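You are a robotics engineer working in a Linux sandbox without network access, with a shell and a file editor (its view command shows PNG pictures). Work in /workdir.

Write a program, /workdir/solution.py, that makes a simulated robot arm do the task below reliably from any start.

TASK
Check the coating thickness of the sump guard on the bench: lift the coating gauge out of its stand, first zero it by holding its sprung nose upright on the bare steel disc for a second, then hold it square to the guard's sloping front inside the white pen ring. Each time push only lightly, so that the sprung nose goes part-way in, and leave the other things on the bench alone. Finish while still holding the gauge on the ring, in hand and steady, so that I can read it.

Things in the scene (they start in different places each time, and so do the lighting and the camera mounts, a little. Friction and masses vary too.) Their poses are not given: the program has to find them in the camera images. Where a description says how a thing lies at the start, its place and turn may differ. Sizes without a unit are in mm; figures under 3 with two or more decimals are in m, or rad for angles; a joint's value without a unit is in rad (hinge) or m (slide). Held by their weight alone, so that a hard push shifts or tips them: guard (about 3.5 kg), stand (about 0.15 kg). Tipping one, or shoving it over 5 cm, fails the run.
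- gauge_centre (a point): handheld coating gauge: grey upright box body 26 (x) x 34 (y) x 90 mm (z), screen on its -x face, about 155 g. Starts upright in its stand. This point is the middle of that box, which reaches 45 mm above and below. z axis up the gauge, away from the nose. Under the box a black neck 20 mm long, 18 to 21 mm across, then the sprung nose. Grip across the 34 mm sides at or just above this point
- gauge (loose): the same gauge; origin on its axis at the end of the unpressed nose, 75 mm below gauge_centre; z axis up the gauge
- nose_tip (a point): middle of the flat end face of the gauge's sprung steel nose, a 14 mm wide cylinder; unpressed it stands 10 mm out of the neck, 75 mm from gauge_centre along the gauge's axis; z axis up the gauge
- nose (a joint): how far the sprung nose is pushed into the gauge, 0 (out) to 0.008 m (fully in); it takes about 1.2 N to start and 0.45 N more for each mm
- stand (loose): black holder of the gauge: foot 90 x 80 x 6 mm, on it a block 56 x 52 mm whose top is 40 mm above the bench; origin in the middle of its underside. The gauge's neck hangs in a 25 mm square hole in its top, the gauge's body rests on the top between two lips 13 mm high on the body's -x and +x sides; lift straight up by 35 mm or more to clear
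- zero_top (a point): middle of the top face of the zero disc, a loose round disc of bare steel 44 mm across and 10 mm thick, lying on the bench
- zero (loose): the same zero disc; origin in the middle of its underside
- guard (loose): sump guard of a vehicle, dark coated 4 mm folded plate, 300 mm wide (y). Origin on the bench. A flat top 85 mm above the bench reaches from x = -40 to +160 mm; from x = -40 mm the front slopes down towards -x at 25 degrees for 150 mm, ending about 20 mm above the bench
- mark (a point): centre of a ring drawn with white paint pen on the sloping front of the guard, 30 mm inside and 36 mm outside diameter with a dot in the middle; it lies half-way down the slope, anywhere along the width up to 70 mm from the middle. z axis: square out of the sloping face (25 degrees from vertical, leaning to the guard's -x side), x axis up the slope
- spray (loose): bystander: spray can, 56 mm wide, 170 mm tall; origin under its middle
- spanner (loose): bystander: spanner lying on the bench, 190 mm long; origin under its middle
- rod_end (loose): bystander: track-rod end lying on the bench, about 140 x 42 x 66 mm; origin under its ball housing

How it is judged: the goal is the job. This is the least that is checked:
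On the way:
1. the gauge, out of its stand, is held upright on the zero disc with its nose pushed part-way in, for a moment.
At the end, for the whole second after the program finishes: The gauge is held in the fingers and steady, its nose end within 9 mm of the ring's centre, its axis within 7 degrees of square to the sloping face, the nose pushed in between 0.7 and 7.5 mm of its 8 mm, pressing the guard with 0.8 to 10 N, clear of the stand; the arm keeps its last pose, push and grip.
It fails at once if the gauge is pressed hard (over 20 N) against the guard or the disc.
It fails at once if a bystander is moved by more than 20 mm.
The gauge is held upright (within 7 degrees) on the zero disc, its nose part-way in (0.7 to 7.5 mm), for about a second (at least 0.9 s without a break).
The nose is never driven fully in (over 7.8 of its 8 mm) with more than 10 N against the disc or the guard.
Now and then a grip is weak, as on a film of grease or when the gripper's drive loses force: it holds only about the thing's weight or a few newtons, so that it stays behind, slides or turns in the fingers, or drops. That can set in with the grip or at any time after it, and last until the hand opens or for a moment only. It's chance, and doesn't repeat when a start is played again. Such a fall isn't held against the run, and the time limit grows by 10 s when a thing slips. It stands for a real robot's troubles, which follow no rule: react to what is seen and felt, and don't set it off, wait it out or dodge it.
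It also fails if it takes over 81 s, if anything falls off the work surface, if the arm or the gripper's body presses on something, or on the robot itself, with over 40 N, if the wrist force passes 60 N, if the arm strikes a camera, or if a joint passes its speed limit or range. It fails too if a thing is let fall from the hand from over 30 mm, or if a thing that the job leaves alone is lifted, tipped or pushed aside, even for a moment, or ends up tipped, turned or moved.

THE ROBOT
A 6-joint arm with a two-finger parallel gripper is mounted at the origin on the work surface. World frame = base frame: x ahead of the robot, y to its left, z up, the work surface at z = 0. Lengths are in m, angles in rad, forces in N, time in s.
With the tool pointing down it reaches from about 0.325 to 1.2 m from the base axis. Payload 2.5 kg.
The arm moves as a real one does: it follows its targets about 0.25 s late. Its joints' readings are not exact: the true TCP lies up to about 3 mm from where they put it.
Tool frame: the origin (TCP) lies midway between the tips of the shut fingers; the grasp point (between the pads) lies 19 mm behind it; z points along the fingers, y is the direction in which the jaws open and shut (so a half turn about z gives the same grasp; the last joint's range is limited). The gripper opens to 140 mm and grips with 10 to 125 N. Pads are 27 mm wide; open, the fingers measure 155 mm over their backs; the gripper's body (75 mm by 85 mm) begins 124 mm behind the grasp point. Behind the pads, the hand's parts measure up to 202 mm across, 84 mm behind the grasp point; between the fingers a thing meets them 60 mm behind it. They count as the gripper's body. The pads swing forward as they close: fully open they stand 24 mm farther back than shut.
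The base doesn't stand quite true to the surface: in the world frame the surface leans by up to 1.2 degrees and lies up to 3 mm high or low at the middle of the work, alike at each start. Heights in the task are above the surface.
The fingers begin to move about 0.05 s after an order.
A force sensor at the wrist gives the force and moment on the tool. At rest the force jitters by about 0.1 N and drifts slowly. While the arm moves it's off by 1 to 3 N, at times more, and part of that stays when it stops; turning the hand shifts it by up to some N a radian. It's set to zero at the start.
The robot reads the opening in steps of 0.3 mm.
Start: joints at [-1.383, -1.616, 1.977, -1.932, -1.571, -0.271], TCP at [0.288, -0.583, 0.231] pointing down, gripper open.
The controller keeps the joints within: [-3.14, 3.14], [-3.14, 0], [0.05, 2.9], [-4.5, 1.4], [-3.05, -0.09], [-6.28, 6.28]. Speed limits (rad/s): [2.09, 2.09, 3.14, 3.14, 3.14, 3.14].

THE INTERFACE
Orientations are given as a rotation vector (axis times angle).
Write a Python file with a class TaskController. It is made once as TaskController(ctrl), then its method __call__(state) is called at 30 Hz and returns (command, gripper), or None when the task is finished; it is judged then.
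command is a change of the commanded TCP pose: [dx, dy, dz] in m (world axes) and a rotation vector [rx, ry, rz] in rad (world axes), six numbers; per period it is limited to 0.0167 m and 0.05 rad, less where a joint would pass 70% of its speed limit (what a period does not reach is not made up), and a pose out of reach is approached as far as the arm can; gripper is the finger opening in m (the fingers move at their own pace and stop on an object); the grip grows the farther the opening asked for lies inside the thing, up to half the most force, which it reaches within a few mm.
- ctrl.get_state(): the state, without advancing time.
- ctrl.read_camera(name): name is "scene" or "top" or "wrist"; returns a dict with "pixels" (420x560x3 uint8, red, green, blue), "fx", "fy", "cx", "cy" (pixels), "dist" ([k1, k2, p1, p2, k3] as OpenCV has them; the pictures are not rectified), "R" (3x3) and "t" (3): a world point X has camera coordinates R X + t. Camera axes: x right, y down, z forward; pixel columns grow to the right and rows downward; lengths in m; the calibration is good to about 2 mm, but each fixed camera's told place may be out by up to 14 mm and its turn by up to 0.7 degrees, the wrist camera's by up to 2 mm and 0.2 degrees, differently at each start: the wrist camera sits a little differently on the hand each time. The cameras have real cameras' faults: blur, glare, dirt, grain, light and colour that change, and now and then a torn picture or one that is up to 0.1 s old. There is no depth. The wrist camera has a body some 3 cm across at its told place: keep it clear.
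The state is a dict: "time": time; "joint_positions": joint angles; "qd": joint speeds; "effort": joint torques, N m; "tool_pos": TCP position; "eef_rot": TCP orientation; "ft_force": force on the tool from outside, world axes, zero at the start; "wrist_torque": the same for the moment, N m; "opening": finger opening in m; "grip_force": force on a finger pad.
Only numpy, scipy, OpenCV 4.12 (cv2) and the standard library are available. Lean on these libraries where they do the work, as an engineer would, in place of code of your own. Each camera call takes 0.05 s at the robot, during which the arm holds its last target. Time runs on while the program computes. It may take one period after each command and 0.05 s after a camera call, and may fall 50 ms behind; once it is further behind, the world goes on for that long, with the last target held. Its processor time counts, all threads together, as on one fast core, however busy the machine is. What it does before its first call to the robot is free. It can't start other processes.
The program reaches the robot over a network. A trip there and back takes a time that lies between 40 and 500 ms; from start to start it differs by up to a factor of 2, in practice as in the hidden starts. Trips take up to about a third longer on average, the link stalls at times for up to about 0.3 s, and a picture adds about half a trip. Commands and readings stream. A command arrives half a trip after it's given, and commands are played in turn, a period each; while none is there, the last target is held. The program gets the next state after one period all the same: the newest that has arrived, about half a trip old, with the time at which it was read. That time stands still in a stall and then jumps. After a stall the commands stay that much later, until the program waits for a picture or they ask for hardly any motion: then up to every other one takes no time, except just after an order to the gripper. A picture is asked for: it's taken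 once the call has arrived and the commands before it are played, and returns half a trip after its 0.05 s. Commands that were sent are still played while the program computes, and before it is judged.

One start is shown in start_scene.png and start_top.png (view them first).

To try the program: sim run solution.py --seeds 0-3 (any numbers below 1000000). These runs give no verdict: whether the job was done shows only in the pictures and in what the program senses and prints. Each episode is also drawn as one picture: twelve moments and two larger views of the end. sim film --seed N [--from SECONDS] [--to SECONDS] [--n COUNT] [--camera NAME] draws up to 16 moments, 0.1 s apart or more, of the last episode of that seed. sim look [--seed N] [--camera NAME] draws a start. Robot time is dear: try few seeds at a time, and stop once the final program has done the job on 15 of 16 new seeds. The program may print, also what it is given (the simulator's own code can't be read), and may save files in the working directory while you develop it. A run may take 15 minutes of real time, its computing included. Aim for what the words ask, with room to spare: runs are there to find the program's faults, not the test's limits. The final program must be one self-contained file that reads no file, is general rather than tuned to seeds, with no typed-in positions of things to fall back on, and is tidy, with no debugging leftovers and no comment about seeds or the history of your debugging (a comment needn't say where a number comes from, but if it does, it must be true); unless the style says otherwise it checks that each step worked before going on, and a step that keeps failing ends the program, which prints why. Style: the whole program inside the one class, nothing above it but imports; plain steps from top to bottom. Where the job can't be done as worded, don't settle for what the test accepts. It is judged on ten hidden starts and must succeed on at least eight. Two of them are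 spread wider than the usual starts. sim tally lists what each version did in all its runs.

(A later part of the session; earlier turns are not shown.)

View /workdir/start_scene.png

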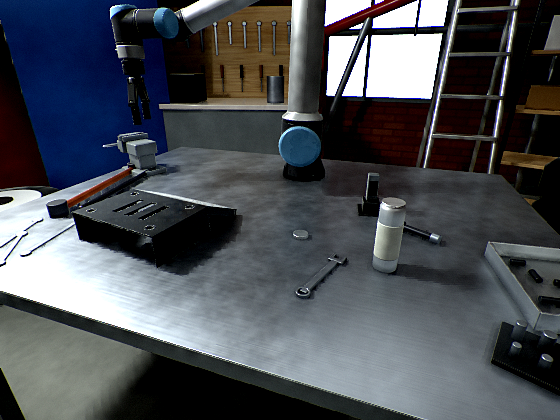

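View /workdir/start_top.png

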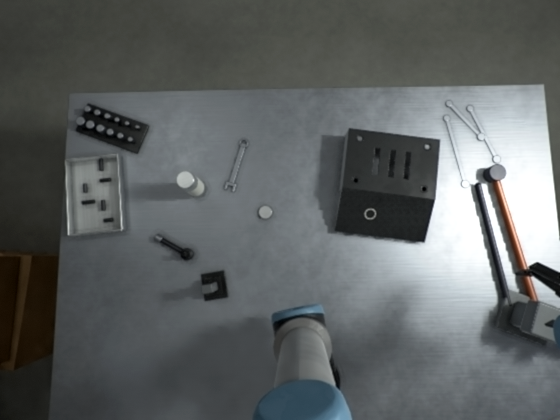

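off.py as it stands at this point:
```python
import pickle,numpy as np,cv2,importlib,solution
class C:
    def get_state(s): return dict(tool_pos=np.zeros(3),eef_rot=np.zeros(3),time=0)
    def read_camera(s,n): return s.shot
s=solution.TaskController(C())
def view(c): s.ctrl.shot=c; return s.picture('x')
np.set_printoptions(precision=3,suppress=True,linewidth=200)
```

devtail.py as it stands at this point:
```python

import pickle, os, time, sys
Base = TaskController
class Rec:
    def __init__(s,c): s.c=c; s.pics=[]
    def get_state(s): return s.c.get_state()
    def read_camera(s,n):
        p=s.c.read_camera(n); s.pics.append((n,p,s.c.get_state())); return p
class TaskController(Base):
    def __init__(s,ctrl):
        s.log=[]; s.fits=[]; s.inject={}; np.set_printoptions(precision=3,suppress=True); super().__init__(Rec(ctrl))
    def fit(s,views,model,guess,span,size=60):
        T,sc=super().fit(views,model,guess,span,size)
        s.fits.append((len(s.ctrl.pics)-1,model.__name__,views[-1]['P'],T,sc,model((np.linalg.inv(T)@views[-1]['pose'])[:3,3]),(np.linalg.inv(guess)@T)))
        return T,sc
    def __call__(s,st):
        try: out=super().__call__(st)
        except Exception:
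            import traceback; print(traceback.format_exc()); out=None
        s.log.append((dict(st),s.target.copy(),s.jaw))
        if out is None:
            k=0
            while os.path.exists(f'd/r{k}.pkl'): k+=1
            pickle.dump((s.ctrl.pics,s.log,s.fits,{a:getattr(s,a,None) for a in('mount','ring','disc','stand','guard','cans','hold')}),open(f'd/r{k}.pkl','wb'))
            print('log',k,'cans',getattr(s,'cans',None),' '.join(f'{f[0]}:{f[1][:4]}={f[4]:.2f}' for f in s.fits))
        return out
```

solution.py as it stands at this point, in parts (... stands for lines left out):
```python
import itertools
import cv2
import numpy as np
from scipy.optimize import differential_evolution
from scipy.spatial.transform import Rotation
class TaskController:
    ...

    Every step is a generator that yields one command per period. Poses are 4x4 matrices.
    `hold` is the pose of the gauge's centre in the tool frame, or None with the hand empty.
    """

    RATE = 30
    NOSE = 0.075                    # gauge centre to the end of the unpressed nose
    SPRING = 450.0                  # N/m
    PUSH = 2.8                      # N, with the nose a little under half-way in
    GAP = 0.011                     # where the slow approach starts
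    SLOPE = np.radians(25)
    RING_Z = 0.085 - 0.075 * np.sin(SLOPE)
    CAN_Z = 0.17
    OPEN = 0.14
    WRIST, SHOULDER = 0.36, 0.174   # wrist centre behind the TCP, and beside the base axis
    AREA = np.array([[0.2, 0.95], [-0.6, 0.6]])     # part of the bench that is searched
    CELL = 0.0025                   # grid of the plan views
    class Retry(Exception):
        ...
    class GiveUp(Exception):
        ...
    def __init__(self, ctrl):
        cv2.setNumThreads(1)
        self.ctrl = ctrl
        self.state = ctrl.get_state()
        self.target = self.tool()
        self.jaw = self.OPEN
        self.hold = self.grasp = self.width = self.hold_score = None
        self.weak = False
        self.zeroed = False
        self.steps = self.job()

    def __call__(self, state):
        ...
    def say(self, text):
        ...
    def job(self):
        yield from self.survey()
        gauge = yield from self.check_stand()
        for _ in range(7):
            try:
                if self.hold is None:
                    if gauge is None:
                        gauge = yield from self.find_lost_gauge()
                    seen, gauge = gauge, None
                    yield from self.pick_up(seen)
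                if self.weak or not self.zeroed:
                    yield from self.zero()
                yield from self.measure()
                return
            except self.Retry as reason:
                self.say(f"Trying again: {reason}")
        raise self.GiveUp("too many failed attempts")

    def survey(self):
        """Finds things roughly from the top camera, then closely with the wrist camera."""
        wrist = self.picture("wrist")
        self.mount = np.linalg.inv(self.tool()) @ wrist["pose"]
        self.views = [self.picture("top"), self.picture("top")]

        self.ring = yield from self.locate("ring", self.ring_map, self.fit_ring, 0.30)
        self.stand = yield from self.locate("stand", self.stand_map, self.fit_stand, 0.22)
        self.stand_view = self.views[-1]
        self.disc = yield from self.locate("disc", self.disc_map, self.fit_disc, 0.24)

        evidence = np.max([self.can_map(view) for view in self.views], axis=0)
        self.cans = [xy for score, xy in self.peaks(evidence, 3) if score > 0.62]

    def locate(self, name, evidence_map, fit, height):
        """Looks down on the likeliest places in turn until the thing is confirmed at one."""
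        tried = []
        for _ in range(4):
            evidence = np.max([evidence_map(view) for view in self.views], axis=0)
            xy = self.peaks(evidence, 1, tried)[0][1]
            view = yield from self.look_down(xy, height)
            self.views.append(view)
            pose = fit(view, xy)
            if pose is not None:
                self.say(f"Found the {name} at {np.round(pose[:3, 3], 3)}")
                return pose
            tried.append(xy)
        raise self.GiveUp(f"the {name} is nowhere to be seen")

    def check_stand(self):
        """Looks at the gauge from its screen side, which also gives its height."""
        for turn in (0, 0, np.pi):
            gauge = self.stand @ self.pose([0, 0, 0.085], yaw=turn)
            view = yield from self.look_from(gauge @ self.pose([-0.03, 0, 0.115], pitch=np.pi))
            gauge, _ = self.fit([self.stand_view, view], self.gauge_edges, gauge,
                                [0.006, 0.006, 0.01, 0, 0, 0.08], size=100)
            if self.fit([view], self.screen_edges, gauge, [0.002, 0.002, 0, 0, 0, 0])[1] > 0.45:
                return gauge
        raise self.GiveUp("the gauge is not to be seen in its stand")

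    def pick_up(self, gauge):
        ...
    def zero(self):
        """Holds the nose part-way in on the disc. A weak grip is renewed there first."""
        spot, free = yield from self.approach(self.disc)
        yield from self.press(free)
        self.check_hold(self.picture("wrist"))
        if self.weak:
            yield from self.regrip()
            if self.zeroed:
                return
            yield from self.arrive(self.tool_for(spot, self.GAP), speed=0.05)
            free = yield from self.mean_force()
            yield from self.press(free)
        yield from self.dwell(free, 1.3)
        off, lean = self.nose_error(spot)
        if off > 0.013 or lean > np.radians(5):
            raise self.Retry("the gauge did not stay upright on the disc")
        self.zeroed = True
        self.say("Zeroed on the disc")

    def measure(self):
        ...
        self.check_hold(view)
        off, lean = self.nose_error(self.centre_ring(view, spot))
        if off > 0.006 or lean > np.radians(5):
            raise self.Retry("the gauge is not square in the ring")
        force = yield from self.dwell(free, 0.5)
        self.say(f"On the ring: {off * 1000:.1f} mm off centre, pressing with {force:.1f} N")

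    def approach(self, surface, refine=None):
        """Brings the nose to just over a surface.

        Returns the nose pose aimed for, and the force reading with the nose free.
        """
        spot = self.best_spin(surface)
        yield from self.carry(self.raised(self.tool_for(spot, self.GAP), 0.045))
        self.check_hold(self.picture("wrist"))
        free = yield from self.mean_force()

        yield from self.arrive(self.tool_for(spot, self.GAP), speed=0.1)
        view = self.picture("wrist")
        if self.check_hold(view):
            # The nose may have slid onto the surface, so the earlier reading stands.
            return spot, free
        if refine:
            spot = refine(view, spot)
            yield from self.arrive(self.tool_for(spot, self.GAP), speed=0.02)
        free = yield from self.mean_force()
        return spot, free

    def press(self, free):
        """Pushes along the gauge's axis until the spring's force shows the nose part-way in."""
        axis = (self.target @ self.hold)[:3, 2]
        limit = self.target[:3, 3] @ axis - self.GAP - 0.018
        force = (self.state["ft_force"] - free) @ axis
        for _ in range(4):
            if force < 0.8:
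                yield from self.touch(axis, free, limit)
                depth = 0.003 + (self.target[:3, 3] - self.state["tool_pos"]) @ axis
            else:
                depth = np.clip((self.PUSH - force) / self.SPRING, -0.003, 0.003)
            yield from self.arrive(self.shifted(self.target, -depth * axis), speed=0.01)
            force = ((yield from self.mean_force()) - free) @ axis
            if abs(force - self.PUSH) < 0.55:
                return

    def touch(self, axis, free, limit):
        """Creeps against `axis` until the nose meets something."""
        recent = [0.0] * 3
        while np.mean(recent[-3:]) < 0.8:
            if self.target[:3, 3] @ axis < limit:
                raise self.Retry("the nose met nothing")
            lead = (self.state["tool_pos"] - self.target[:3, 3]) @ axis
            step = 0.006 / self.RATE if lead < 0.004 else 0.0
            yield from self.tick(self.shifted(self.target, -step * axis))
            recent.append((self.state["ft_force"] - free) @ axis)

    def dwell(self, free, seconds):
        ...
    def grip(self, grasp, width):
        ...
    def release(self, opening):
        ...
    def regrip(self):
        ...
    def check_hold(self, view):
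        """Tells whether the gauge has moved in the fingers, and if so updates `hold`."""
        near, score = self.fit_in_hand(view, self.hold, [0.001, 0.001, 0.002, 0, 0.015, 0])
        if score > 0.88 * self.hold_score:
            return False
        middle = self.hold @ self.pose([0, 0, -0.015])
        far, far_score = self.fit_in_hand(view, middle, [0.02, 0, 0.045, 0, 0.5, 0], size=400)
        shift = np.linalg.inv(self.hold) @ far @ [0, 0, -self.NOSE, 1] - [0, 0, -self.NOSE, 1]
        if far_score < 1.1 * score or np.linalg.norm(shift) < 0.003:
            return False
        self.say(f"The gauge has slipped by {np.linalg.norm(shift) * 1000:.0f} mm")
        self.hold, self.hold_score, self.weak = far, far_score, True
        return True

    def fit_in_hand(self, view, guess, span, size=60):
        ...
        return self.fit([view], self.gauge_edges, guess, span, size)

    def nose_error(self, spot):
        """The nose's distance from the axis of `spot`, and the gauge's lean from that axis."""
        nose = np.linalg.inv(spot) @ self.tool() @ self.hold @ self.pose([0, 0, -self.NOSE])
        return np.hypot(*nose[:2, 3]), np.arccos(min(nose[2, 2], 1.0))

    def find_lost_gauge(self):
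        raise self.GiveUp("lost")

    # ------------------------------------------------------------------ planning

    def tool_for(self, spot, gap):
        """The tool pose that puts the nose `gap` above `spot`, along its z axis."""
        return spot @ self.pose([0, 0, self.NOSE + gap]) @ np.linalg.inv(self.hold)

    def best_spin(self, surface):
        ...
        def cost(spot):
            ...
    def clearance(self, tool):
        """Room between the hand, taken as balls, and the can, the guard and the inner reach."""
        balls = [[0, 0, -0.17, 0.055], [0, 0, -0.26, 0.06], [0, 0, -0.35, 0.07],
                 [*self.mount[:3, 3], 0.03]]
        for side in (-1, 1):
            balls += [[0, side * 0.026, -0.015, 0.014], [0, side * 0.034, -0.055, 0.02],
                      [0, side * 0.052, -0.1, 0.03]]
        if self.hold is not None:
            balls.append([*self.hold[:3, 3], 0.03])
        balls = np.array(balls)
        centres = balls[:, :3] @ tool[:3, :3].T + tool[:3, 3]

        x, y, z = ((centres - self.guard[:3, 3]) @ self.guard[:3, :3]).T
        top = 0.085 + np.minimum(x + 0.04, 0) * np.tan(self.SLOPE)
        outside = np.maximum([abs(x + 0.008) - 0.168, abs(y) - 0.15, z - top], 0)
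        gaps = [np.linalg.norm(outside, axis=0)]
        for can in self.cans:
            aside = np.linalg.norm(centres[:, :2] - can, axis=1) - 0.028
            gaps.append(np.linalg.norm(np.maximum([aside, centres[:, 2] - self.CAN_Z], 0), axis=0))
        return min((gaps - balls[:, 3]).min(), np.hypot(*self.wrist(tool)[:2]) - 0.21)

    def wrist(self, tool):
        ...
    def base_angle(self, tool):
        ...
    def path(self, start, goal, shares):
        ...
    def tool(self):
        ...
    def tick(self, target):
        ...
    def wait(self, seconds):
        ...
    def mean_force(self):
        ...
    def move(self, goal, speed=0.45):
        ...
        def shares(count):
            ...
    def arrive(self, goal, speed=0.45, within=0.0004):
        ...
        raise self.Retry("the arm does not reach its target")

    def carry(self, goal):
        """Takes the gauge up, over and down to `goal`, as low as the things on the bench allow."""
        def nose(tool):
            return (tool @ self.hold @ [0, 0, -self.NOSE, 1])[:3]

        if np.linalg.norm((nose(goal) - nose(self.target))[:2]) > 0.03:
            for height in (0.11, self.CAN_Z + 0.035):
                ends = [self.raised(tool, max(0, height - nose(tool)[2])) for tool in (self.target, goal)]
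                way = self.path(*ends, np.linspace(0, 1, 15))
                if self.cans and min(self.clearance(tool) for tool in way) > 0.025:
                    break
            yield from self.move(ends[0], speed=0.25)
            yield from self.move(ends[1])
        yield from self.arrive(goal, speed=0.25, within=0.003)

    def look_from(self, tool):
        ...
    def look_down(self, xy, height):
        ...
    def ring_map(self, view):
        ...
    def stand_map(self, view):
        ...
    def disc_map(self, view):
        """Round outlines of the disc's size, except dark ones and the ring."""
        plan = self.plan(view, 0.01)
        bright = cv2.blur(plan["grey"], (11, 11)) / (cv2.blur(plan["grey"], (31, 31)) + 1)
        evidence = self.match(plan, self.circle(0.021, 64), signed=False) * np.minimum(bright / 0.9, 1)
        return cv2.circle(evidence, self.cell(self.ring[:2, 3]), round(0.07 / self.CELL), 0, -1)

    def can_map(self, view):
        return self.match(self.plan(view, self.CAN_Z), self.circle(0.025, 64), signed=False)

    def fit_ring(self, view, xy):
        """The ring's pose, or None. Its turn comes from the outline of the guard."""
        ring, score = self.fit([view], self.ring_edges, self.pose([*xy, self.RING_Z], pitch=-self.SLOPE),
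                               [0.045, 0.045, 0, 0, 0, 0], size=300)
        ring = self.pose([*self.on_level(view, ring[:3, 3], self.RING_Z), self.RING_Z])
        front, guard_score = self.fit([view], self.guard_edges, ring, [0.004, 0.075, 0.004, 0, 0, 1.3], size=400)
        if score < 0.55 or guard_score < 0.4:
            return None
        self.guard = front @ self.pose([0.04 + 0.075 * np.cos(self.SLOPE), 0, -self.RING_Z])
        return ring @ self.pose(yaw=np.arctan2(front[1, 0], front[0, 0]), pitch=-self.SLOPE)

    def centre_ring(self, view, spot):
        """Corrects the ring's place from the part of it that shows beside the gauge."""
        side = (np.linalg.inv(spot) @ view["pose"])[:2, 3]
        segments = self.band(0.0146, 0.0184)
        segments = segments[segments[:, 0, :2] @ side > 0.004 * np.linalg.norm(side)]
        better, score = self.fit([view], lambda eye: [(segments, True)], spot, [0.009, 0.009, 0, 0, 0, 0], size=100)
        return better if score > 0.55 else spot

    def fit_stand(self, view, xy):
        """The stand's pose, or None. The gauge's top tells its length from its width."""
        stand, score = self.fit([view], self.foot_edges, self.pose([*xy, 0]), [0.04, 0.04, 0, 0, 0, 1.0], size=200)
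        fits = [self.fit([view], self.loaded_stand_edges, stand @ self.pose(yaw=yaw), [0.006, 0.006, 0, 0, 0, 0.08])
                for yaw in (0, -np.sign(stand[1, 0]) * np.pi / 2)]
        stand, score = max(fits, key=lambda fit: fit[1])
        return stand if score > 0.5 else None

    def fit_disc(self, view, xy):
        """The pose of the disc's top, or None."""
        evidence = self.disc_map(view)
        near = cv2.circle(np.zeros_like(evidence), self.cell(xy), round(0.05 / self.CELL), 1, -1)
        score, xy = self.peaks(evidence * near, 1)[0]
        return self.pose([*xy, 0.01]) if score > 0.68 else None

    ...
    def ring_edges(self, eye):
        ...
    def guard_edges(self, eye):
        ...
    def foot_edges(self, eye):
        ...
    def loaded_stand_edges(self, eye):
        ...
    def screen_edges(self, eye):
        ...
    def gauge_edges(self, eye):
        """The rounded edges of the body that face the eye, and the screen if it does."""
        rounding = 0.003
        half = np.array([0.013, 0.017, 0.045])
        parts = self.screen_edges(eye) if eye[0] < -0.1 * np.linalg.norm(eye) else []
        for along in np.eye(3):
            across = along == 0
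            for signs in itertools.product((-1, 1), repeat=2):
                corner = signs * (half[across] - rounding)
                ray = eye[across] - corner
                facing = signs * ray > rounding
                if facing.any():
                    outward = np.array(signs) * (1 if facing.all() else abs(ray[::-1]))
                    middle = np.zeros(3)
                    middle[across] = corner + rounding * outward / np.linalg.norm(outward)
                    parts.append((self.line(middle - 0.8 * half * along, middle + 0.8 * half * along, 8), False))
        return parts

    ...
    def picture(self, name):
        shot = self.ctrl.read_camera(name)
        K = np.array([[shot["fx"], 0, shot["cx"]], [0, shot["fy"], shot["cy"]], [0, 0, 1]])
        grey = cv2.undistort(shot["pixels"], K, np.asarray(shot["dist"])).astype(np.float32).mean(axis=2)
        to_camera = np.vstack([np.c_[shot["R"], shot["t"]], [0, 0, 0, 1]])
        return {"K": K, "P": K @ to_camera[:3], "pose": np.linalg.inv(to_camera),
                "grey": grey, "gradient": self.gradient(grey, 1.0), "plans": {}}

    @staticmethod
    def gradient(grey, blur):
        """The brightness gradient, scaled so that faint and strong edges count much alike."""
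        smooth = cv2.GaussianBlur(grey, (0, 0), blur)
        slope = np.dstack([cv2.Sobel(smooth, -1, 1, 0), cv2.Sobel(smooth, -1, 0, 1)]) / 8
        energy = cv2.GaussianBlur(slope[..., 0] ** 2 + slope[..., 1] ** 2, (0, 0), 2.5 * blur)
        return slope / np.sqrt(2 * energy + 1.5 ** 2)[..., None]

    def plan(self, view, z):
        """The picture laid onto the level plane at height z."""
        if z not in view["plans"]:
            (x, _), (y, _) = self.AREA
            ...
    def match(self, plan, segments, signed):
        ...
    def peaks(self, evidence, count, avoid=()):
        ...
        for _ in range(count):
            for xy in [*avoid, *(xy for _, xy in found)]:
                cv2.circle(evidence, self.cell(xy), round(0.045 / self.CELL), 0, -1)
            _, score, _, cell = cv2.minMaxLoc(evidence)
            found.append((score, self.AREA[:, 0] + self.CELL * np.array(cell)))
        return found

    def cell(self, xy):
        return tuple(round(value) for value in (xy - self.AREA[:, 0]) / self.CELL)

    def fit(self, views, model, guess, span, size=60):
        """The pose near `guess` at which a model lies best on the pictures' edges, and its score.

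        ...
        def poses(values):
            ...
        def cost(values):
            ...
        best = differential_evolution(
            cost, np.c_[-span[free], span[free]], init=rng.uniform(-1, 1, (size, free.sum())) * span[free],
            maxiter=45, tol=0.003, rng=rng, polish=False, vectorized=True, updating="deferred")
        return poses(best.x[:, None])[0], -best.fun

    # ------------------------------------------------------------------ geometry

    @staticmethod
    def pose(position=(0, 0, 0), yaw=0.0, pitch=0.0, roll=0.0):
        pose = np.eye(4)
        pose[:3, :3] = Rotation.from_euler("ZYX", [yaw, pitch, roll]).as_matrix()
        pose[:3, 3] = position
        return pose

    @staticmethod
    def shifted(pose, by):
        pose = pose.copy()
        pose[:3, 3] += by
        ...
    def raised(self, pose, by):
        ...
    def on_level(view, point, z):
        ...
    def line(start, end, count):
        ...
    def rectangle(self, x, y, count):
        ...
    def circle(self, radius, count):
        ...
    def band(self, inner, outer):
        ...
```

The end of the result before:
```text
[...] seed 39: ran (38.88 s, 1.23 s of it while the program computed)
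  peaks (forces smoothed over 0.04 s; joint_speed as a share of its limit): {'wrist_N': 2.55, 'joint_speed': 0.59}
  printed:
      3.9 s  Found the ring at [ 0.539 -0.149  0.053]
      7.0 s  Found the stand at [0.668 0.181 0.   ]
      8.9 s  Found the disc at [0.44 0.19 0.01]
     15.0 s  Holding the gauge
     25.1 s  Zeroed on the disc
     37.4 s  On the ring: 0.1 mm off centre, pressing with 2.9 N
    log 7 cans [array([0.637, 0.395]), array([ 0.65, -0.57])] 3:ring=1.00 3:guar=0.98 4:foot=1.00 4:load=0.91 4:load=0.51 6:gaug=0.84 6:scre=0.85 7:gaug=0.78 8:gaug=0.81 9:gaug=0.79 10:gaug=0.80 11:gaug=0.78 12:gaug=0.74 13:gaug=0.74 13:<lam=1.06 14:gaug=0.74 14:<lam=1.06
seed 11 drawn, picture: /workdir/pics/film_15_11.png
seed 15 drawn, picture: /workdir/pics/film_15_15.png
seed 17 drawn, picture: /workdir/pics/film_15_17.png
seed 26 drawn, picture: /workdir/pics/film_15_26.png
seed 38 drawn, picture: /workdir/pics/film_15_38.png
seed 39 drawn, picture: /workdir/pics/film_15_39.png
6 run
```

```bash
cd /workdir; python3 - <<'E'
s=open('solution.py').read()
def rep(a,b):
    global s
    assert s.count(a)==1,(s.count(a),a); s=s.replace(a,b)
rep('''        self.stand = yield from self.locate("stand", self.stand_map, self.fit_stand, 0.22)
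        self.stand_view = self.views[-1]
        self.disc = yield from self.locate("disc", self.disc_map, self.fit_disc, 0.24)

        evidence = np.max([self.can_map(view) for view in self.views], axis=0)
        self.cans = [xy for score, xy in self.peaks(evidence, 3) if score > 0.62]
''','''        self.disc = yield from self.locate("disc", self.disc_map, self.fit_disc, 0.26)
        try:
            self.cans = [(yield from self.locate("spray can", self.can_map, self.fit_can, 0.30, tries=2))]
        except self.GiveUp:
            self.say("The spray can is not found: the gauge will be carried above its height")
        self.stand = yield from self.locate("stand", self.stand_map, self.fit_stand, 0.22)
''')
rep("        self.zeroed = False\n","        self.zeroed = False\n        self.cans = []\n")
rep("fit, height):","fit, height, tries=4):")
rep('''        tried = []
        for _ in range(4):''','''        tried = []
        for _ in range(tries):''')
rep("centres[:, :2] - can,","centres[:, :2] - can[:2, 3],")
rep('''        return self.match(self.plan(view, self.CAN_Z), self.circle(0.025, 64), signed=False)
''','''        """Round outlines of the size of the can's top, on the disc's side of the bench."""
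        evidence = self.match(self.plan(view, self.CAN_Z), self.circle(0.0252, 64), signed=False)
        return self.around(evidence, self.disc[:2, 3], 0.55) - self.around(evidence, self.ring[:2, 3], 0.1)
''')
rep("return cv2.circle(evidence, self.cell(self.ring[:2, 3]), round(0.07 / self.CELL), 0, -1)","return evidence - self.around(evidence, self.ring[:2, 3], 0.07)")
rep('''        evidence = self.disc_map(view)
        near = cv2.circle(np.zeros_like(evidence), self.cell(xy), round(0.05 / self.CELL), 1, -1)
        score, xy = self.peaks(evidence * near, 1)[0]
        return self.pose([*xy, 0.01]) if score > 0.68 else None
''','''        score, xy = self.peaks(self.around(self.disc_map(view), xy, 0.05), 1)[0]
        return self.pose([*xy, 0.01]) if score > 0.68 else None

    def fit_can(self, view, xy):
        """The pose of the can's top, or None."""
        score, xy = self.peaks(self.around(self.can_map(view), xy, 0.05), 1)[0]
        return self.pose([*xy, self.CAN_Z]) if score > 0.62 else None
''')
rep('''    def cell(self, xy):''','''    def around(self, evidence, xy, radius):
        return evidence * cv2.circle(np.zeros_like(evidence), self.cell(xy), round(radius / self.CELL), 1, -1)

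    def cell(self, xy):''')
rep("self.fit([self.stand_view, view], self.gauge_edges","self.fit([self.views[-1], view], self.gauge_edges")
rep('''        raise self.GiveUp("lost")
''','''        xy = self.state["tool_pos"][:2]
        yield from self.move(self.raised(self.target, 0.1))
        self.jaw = self.OPEN
        yield from self.look_down(xy, 0.4)
        self.picture("top")
        yield from self.look_down(xy, 0.22)
        raise self.GiveUp("lost")
''')
open('solution.py','w').write(s)
E
cat > inj.py <<'E'
Dev = TaskController
class TaskController(Dev):
    # plan: (method, nth call, delay s, duration s, jaw)
    def __init__(s,ctrl):
        super().__init__(ctrl); s.count={}; s.fire=None; s.n=0
        s.plan_=None
    def mark(s,name):
        s.count[name]=s.count.get(name,0)+1
        if s.plan_ is None:
            r=s.ring[:2,3]; s.plan_=PLANS[min(PLANS,key=lambda k:np.hypot(*(r-k)))]
        p=s.plan_
        if p[0]==name and p[1]==s.count[name]: s.fire=s.n+int(p[2]*30); print('inject',p)
    def carry(s,goal): s.mark('carry'); yield from super().carry(goal)
    def press(s,free): s.mark('press'); yield from super().press(free)
    def __call__(s,st):
        out=super().__call__(st); s.n+=1
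        if out is not None and s.fire is not None and s.fire<s.n<=s.fire+round(s.plan_[3]*30): out=(out[0],s.plan_[4])
        return out
E
cat > plans.py <<'E'
PLANS={(0.383,-0.262):('carry',1,1.0,.4,.04),(0.536,-0.202):('carry',2,1.3,.4,.04),(0.539,-0.149):('carry',2,2.7,.4,.04)}
E
cat solution.py devtail.py plans.py inj.py > dev.py; sim run dev.py --seeds 11,38,39
python3 -c "
import pickle,cv2,numpy as np
cv2.imwrite('m.png',np.vstack([np.hstack([p[1]['pixels'][...,::-1] for p in pickle.load(open(f'd/r{k}.pkl','rb'))[0][-3:]]) for k in (8,9,10)]))"
```

View /workdir/m.png

```text
seed 11: ran (23.95 s, 1.07 s of it while the program computed)
  peaks (forces smoothed over 0.04 s; joint_speed as a share of its limit): {'wrist_N': 3.19, 'joint_speed': 0.53}
  printed:
      3.5 s  Found the ring at [ 0.383 -0.262  0.053]
      6.5 s  Found the disc at [0.54  0.298 0.01 ]
      8.1 s  Found the spray can at [0.65  0.378 0.17 ]
     10.8 s  Found the stand at [0.442 0.093 0.   ]
     16.6 s  Holding the gauge
    inject ('carry', 1, 1.0, 0.4, 0.04)
     18.7 s  Trying again: the gauge has left the fingers
     22.2 s  Stopped, job not done: lost
    log 8 cans [array([[1.   , 0.   , 0.   , 0.65 ],
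           [0.   , 1.   , 0.   , 0.378],
           [0.   , 0.   , 1.   , 0.17 ],
           [0.   , 0.   , 0.   , 1.   ]])] 3:ring=0.98 3:guar=0.77 6:foot=0.99 6:load=0.87 6:load=0.46 7:gaug=0.66 7:scre=0.92 8:gaug=0.77 9:gaug=0.83
seed 38: ran (33.8 s, 1.0 s of it while the program computed)
  peaks (forces smoothed over 0.04 s; joint_speed as a share of its limit): {'wrist_N': 2.69, 'joint_speed': 0.58}
  printed:
      3.6 s  Found the ring at [ 0.536 -0.202  0.053]
      6.5 s  Found the disc at [0.335 0.293 0.01 ]
      8.6 s  Found the spray can at [0.635 0.375 0.17 ]
     10.9 s  Found the stand at [0.506 0.193 0.   ]
     16.7 s  Holding the gauge
     26.5 s  Zeroed on the disc
    inject ('carry', 2, 1.3, 0.4, 0.04)
     28.4 s  Trying again: the gauge has left the fingers
     32.1 s  Stopped, job not done: lost
    log 9 cans [array([[1.   , 0.   , 0.   , 0.635],
           [0.   , 1.   , 0.   , 0.375],
           [0.   , 0.   , 1.   , 0.17 ],
           [0.   , 0.   , 0.   , 1.   ]])] 3:ring=0.97 3:guar=0.99 6:foot=0.97 6:load=0.94 6:load=0.54 7:gaug=0.85 7:scre=0.92 8:gaug=0.76 9:gaug=0.78 10:gaug=0.73 11:gaug=0.76 12:gaug=0.73
seed 39: ran (37.94 s, 0.93 s of it while the program computed)
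  peaks (forces smoothed over 0.04 s; joint_speed as a share of its limit): {'wrist_N': 2.61, 'joint_speed': 0.59}
  printed:
      3.8 s  Found the ring at [ 0.539 -0.149  0.053]
      6.2 s  Found the disc at [0.44 0.19 0.01]
      8.3 s  Found the spray can at [0.64  0.402 0.17 ]
     10.6 s  Found the stand at [0.668 0.18  0.   ]
     16.5 s  Holding the gauge
     26.4 s  Zeroed on the disc
    inject ('carry', 2, 2.7, 0.4, 0.04)
     30.0 s  Trying again: the gauge has left the fingers
     36.2 s  Stopped, job not done: lost
    log 10 cans [array([[1.   , 0.   , 0.   , 0.64 ],
           [0.   , 1.   , 0.   , 0.402],
           [0.   , 0.   , 1.   , 0.17 ],
           [0.   , 0.   , 0.   , 1.   ]])] 3:ring=0.99 3:guar=0.98 6:foot=1.00 6:load=0.92 6:load=0.53 7:gaug=0.84 7:scre=0.87 8:gaug=0.76 9:gaug=0.79 10:gaug=0.78 11:gaug=0.78 12:gaug=0.77
seed 11 drawn, picture: /workdir/pics/film_18_11.png
seed 38 drawn, picture: /workdir/pics/film_18_38.png
seed 39 drawn, picture: /workdir/pics/film_18_39.png
3 run
```

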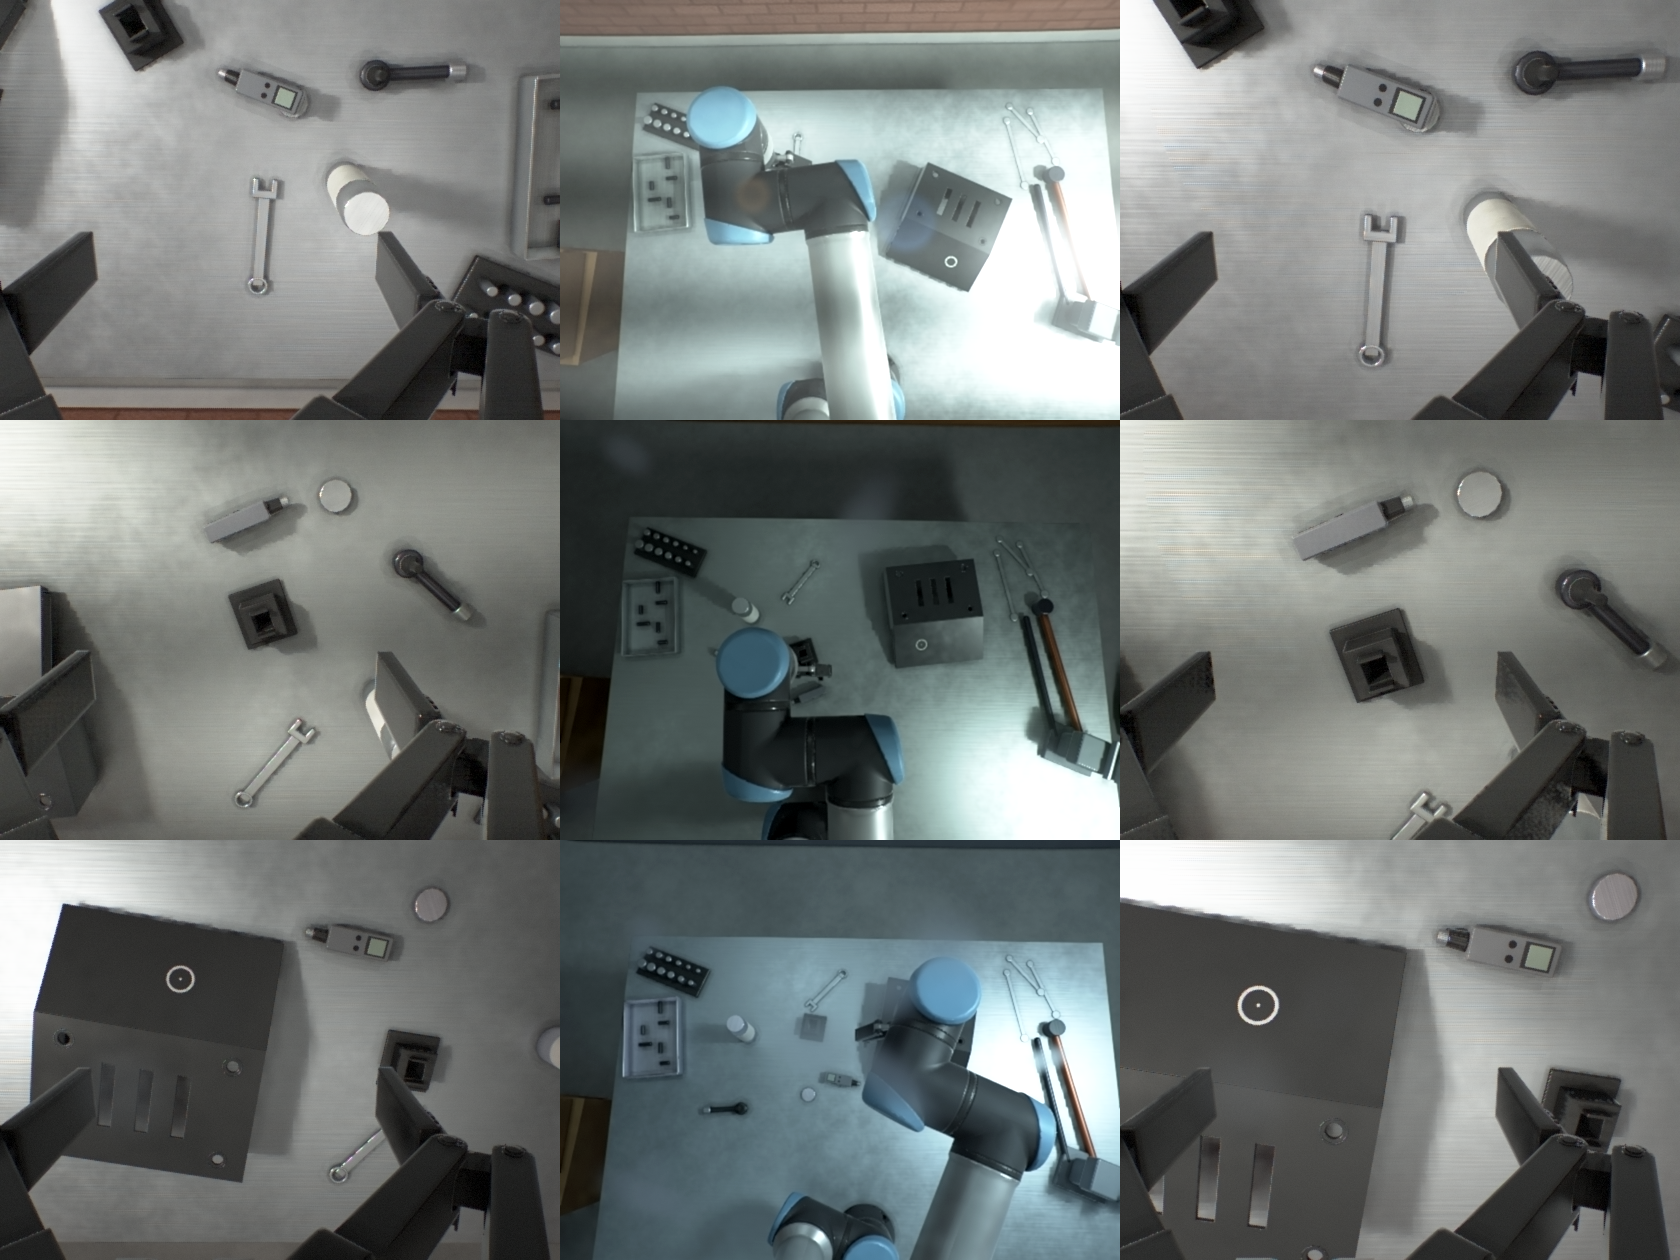

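```bash
cd /workdir; python3 - <<'E'
s=open('solution.py').read()
def rep(a,b):
    global s
    assert s.count(a)==1,(s.count(a),a); s=s.replace(a,b)
def between(a,b,new):
    global s
    i=s.index(a); j=s.index(b,i); s=s[:i]+new+s[j:]
rep('''        gauge = yield from self.check_stand()
''','''        gauge = yield from self.check_upright(self.stand, 0.085)
        if gauge is None:
            raise self.GiveUp("the gauge is not to be seen in its stand")
''')
between("    def check_stand","    def zero(",'''    def check_upright(self, base, height):
        """The pose of the gauge standing with its centre `height` above `base`, or None.

        A look from the screen's side, with the last one from above, also gives its true height.
        """
        for turn in (0, 0, np.pi):
            gauge = base @ self.pose([0, 0, height], yaw=turn)
            view = yield from self.look_from(gauge @ self.pose([-0.03, 0, 0.115], pitch=np.pi))
            gauge, _ = self.fit([self.views[-1], view], self.gauge_edges, gauge,
                                [0.008, 0.008, 0.01, 0, 0, 0.1], size=150)
            if self.fit([view], self.screen_edges, gauge, [0.002, 0.002, 0, 0, 0, 0])[1] > 0.5:
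                return gauge
        return None

    def pick_up(self, gauge):
        """Grips the gauge and tests the grip with a short lift."""
        upright = gauge[2, 2] > 0.9
        tool = gauge @ self.pose([0, 0, -0.016], pitch=np.pi) if upright else self.slanted_grasp(gauge)
        width = abs(tool[:3, 1] @ gauge[:3, :3]) @ self.BODY
        self.jaw = width + 0.02
        yield from self.move(self.raised(tool, max(0.08, self.CAN_Z + 0.03 - tool[2, 3])))
        if upright:
            yield from self.arrive(tool, speed=0.2)
        else:
            yield from self.arrive(self.raised(tool, 0.012), speed=0.25)
            free = yield from self.mean_force()
            if (yield from self.touch(np.array([0, 0, 1]), free, tool[2, 3], 3.0)):
                tool = self.raised(self.tool(), 0.0015)
            yield from self.arrive(tool)

        for _ in range(3):
            yield from self.grip(np.linalg.inv(tool) @ gauge, width)
            yield from self.arrive(self.raised(tool, 0.014), speed=0.05)
            self.check_hold(self.picture("wrist"))
            if not self.weak:
                self.say("Holding the gauge")
                return
            self.say("The grip is weak: gripping again")
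            yield from self.arrive(tool, speed=0.05)
            yield from self.release(width + 0.02)
        raise self.Retry("the gauge does not come with the fingers")

''')
rep("    SPRING = 450.0 ","    BODY = np.array([0.026, 0.034, 0.09])\n    SPRING = 450.0 ")
rep("half = np.array([0.013, 0.017, 0.045])","half = self.BODY / 2")
rep('''                yield from self.touch(axis, free, limit)
''','''                if not (yield from self.touch(axis, free, limit, 0.8)):
                    raise self.Retry("the nose met nothing")
''')
rep('''limit):
        """Creeps against `axis` until the nose meets something."""
        recent = [0.0] * 3
        while np.mean(recent[-3:]) < 0.8:
            if self.target[:3, 3] @ axis < limit:
                raise self.Retry("the nose met nothing")
''','''limit, force):
        """Creeps down `axis`, at most to the level `limit`. Tells whether `force` was met."""
        recent = [0.0] * 3
        while np.mean(recent[-3:]) < force:
            if self.target[:3, 3] @ axis < limit:
                return False
''')
rep('''            recent.append((self.state["ft_force"] - free) @ axis)
''','''            recent.append((self.state["ft_force"] - free) @ axis)
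        return True
''')
rep('''        near, score = self.fit_in_hand(view, self.hold, [0.001, 0.001, 0.002, 0, 0.015, 0])
''','''        jaws = np.round(abs(self.hold[1, :3]))
        _, score = self.fit_in_hand(view, self.hold, [0.001, 0.001, 0.002, *(0.015 * jaws)])
''')
rep("self.fit_in_hand(view, middle, [0.02, 0, 0.045, 0, 0.5, 0], size=400)","self.fit_in_hand(view, middle, [*([0.02, 0.02, 0.045] * (1 - jaws)), *(0.5 * jaws)], size=400)")
between("    def find_lost_gauge","    # ------------------------------------------------------------------ planning",'''    # ------------------------------------------------------------------ after a drop

    def find_lost_gauge(self):
        """Looks for the gauge where it left the hand, then further around."""
        last = self.tool() @ self.grasp
        xy = last[:2, 3]
        yield from self.move(self.raised(self.target, max(0.02, self.CAN_Z + 0.06 - self.target[2, 3])))
        self.jaw = self.OPEN
        for shift in ([0, 0], [0, 0.25], [0, -0.25], [0.25, 0], [-0.15, 0]):
            place = np.clip(xy + shift, self.AREA[:, 0] + 0.1, self.AREA[:, 1])
            view = yield from self.look_down(place, 0.36)
            self.views.append(view)
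            gauge = yield from self.check_lying(view)
            if gauge is None and not any(shift):
                if np.linalg.norm(xy - self.stand[:2, 3]) < 0.04:
                    gauge = yield from self.check_upright(self.stand, 0.085)
                elif np.linalg.norm(xy - self.disc[:2, 3]) < 0.03:
                    gauge = yield from self.check_upright(self.pose(self.disc[:3, 3], self.yaw(last)), self.NOSE)
            if gauge is not None:
                self.say(f"Found the gauge at {np.round(gauge[:3, 3], 3)}")
                return gauge
        raise self.GiveUp("the gauge is lost")

    def check_lying(self, view):
        """The pose of the gauge if it lies in this view, else None. Takes a second, closer look."""
        gauge, score = max((self.fit([view], self.gauge_edges, guess, self.lying_span(guess, 0.006, 0, 0, 0.12), 30)
                            for guess in self.lying_guesses(view)), key=lambda fit: fit[1])
        if score < 0.55:
            return None
        side = np.copysign(0.07, gauge[1, 3] - view["pose"][1, 3])
        close = yield from self.look_down(gauge[:2, 3] + [0, side], 0.21)
        gauge, score = max((self.fit([view, close], self.gauge_edges, guess,
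                                     self.lying_span(guess, 0.005, 0.012, 0.15, 0.08), 150)
                            for guess in (gauge @ self.pose(yaw=turn) for turn in np.arange(4) * np.pi / 2)),
                           key=lambda fit: fit[1])
        return gauge if score > 0.55 else None

    def lying_guesses(self, view):
        """Poses of a lying gauge wherever the view has an oblong of the body's size."""
        yaws = np.radians(np.arange(0, 180, 10))
        for floor in (0.0, 0.085):
            plan = self.plan(view, floor + 0.03)
            for width, thickness, rolls in ((0.034, 0.026, (0, np.pi)), (0.026, 0.034, (np.pi / 2,))):
                oblong = self.rectangle(0.044, width / 2 - 0.001, 16)
                maps = np.array([self.match(plan, oblong @ self.pose(yaw=yaw)[:3, :3].T, signed=False) for yaw in yaws])
                evidence = maps.max(axis=0)
                on_guard = self.around(evidence, (self.guard @ [0.06, 0, 0, 1])[:2], 0.17)
                for _, xy in self.peaks(on_guard, 1) if floor else self.peaks(evidence, 4):
                    column, row = self.cell(xy)
                    for end, roll in itertools.product((0, np.pi), rolls):
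                        yaw = yaws[maps[:, row, column].argmax()] + end
                        yield self.pose([*xy, floor + thickness / 2], yaw, np.pi / 2) @ self.pose(yaw=roll)

    @staticmethod
    def lying_span(gauge, level, height, tilt, yaw):
        up = abs(gauge[2, :3]) > 0.7
        return [*np.where(up, height, level), *np.where(up, yaw, tilt)]

    def slanted_grasp(self, gauge):
        """A tool pose on the lying gauge, slanted towards its top end as far as there is room."""
        face_up = max((gauge @ self.pose(yaw=turn) for turn in np.arange(4) * np.pi / 2), key=lambda pose: -pose[2, 0])
        thickness = abs(face_up[:3, 0] @ gauge[:3, :3]) @ self.BODY
        tools = [face_up @ self.pose([thickness / 2 - 0.026, 0, 0.006], pitch=np.pi - slant) @ self.pose([0, 0, 0.019])
                 for slant in np.radians([42, 50, 58, 66, 74])]
        return max(tools, key=lambda tool: min(self.clearance(tool), 0.012))

''')
rep("self.pose(yaw=np.arctan2(front[1, 0], front[0, 0]), pitch","self.pose(yaw=self.yaw(front), pitch")
rep('''    @staticmethod
    def shifted''','''    @staticmethod
    def yaw(pose):
        return np.arctan2(pose[1, 0], pose[0, 0])

    @staticmethod
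    def shifted''')
rep('''        for can in self.cans:
            aside = np.linalg.norm(centres[:, :2] - can[:2, 3], axis=1) - 0.028
            gaps.append(np.linalg.norm(np.maximum([aside, centres[:, 2] - self.CAN_Z], 0), axis=0))
''','''        for post, radius, height in [(self.stand, 0.035, 0.05), *((can, 0.028, self.CAN_Z) for can in self.cans)]:
            aside = np.linalg.norm(centres[:, :2] - post[:2, 3], axis=1) - radius
            gaps.append(np.linalg.norm(np.maximum([aside, centres[:, 2] - height], 0), axis=0))
''')
rep("and the can, the guard and the inner reach","and the guard, stand, can and inner reach")
rep('''        if np.linalg.norm((nose(goal) - nose(self.target))[:2]) > 0.03:
''','''        turn = Rotation.from_matrix(goal[:3, :3] @ self.target[:3, :3].T).magnitude()
        if np.linalg.norm((nose(goal) - nose(self.target))[:2]) > 0.03 or turn > 0.6:
''')
rep('''        """The rounded edges of the body that face the eye, and the screen if it does."""''','''        """The rounded edges of the body that face the eye, and the screen and neck if they show."""''')
rep('''        for along in np.eye(3):
''','''        if abs(eye[2]) < 0.8 * np.linalg.norm(eye):
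            facing = self.pose(yaw=np.arctan2(eye[1], eye[0])) @ self.pose([0, 0, -0.055], pitch=np.pi / 2)
            neck = self.rectangle(0.01, 0.0098, 8)
            neck[np.ptp(neck[:, :, 1], axis=1) > 0, :, 2] = 0.008
            parts.append((neck @ facing[:3, :3].T + facing[:3, 3], True))
        for along in np.eye(3):
''')
rep('''        spot, free = yield from self.approach(self.disc)
''','''        spot, free = yield from self.approach(self.disc, self.centre_disc)
''')
rep("def approach(self, surface, refine=None):","def approach(self, surface, centre):")
rep('''        if refine:
            spot = refine(view, spot)
            yield from self.arrive(self.tool_for(spot, self.GAP), speed=0.02)
''','''        spot = centre(view, spot)
        yield from self.arrive(self.tool_for(spot, self.GAP), speed=0.04)
''')
between("    def centre_ring","    def fit_stand",'''    def centre_ring(self, view, spot):
        return self.centre(view, spot, self.band(0.0146, 0.0184), True, 0.009)

    def centre_disc(self, view, spot):
        return self.centre(view, spot, self.circle(0.0212, 64), False, 0.012)

    def centre(self, view, spot, outline, signed, reach):
        """Corrects the place of a round outline from the part of it that shows beside the gauge."""
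        side = (np.linalg.inv(spot) @ view["pose"])[:2, 3]
        shown = outline[outline[:, 0, :2] @ side > 0.004 * np.linalg.norm(side)]
        better, score = self.fit([view], lambda eye: [(shown, signed)], spot, [reach, reach, 0, 0, 0, 0], size=100)
        return better if score > 0.6 else spot

''')
open('solution.py','w').write(s)
E
cat > t8.py <<'E'
from off import *
import time,sys
ims=[]
for k in (8,9,10):
    P,L,F,X=pickle.load(open(f'd/r{k}.pkl','rb')); s.guard=X['guard']
    for i in (-3,-1,3,5):
        v=view(P[i][1]); t=time.process_time(); G=list(s.lying_guesses(v)); t1=time.process_time()-t
        fits=sorted((s.fit([v],s.gauge_edges,g,s.lying_span(g,.006,0,0,.12),30) for g in G),key=lambda f:-f[1])
        print(k,i,'%.2f %.2f'%(t1,time.process_time()-t),[(round(float(f[1]),2),f[0][:2,3].round(2).tolist()) for f in fits[:5]])
        if i==-3: g=fits[0][0]; v1=v
        if i==-1:
            for turn in range(4):
                gg=g@s.pose(yaw=turn*np.pi/2); t=time.process_time(); T,sc=s.fit([v1,v],s.gauge_edges,gg,s.lying_span(gg,.005,.012,.15,.08),150); print('   ',turn,'%.2f'%sc,T[:3,3],T[2,:3],'%.2f'%(time.process_time()-t))
                im=cv2.resize(P[i][1]['pixels'][...,::-1],None,fx=2,fy=2); 
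                for segs,sg in s.gauge_edges((np.linalg.inv(T)@v['pose'])[:3,3]):
                    h=np.c_[segs.mean(1),np.ones(len(segs))]@(v['P']@T).T
                    for p in (2*h[:,:2]/h[:,2:]+.5).round().astype(int): cv2.circle(im,tuple(p),1,(0,0,255) if sg else (0,255,0),-1)
                c=v['P']@g[:,3]; c=(2*c[:2]/c[2]).astype(int); ims.append(im[c[1]-120:c[1]+120,c[0]-200:c[0]+200])
cv2.imwrite('m.png',np.vstack([np.hstack(ims[i:i+4]) for i in (0,4,8)]))
E
OMP_NUM_THREADS=1 python3 t8.py
```

View /workdir/m.png

```text
8 -3 1.57 2.06 [(0.61, [0.54, 0.32]), (0.55, [0.8, 0.57]), (0.51, [0.5, 0.46]), (0.49, [0.5, 0.46]), (0.49, [0.66, 0.32])]
8 -1 1.56 1.86 [(0.56, [0.54, 0.32]), (0.44, [0.54, 0.32]), (0.39, [0.5, 0.55]), (0.36, [0.54, 0.32]), (0.3, [0.54, 0.32])]
    0 0.62 [0.539 0.319 0.009] [ 0.989 -0.005 -0.149] 0.11
    1 0.63 [0.541 0.321 0.007] [ 0.013 -1.     0.004] 0.12
    2 0.37 [0.539 0.319 0.004] [-0.989  0.001 -0.149] 0.15
    3 0.63 [0.54  0.321 0.009] [0.047 0.998 0.047] 0.11
8 3 1.53 2.11 [(0.41, [0.44, -0.54]), (0.39, [0.44, -0.54]), (0.37, [0.45, 0.05]), (0.35, [0.6, -0.2]), (0.33, [0.45, 0.05])]
8 5 1.58 1.96 [(0.47, [0.81, 0.58]), (0.46, [0.8, 0.19]), (0.39, [0.73, 0.1]), (0.37, [0.74, 0.1]), (0.35, [0.81, 0.19])]
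9 -3 1.59 2.00 [(0.75, [0.37, 0.16]), (0.71, [0.37, 0.15]), (0.5, [0.37, 0.15]), (0.49, [0.37, 0.16]), (0.46, [0.86, 0.59])]
9 -1 1.57 1.87 [(0.7, [0.37, 0.16]), (0.63, [0.37, 0.16]), (0.5, [0.37, 0.16]), (0.48, [0.37, 0.16]), (0.44, [0.49, 0.21])]
    0 0.78 [0.37  0.156 0.008] [0.052 0.997 0.055] 0.07
    1 0.70 [0.366 0.154 0.007] [ 0.988 -0.061  0.142] 0.07
    2 0.78 [0.37  0.156 0.008] [-0.055 -0.997  0.062] 0.08
    3 0.43 [0.368 0.156 0.029] [-0.99  -0.016  0.138] 0.15
9 3 1.45 1.94 [(0.54, [0.71, -0.14]), (0.42, [0.72, -0.14]), (0.41, [0.7, -0.34]), (0.37, [0.95, 0.07]), (0.35, [0.68, -0.48])]
9 5 1.45 1.91 [(0.39, [0.69, 0.44]), (0.39, [0.69, 0.44]), (0.33, [0.59, 0.14]), (0.32, [0.59, 0.12]), (0.32, [0.59, 0.13])]
10 -3 1.49 1.89 [(0.77, [0.49, 0.09]), (0.69, [0.49, 0.09]), (0.57, [0.49, 0.09]), (0.52, [0.7, -0.09]), (0.51, [0.7, -0.09])]
10 -1 1.61 1.95 [(0.39, [0.76, -0.18]), (0.34, [0.63, -0.08]), (0.34, [0.76, -0.18]), (0.24, [0.63, -0.08]), (0.21, [0.88, -0.09])]
    0 0.78 [0.493 0.095 0.003] [-0.991  0.039  0.13 ] 0.12
    1 0.71 [0.49  0.093 0.021] [-0.005  0.989  0.149] 0.08
    2 0.72 [0.493 0.092 0.023] [ 0.986 -0.082  0.148] 0.11
    3 0.71 [0.49  0.093 0.022] [-0.001 -0.989  0.149] 0.10
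10 3 1.61 2.11 [(0.41, [0.65, -0.41]), (0.39, [0.65, -0.41]), (0.39, [0.66, 0.14]), (0.36, [0.66, 0.14]), (0.34, [0.66, 0.14])]
10 5 1.81 2.17 [(0.43, [0.67, 0.21]), (0.42, [0.81, 0.12]), (0.41, [0.66, 0.16]), (0.39, [0.66, 0.16]), (0.39, [0.67, 0.21])]
```

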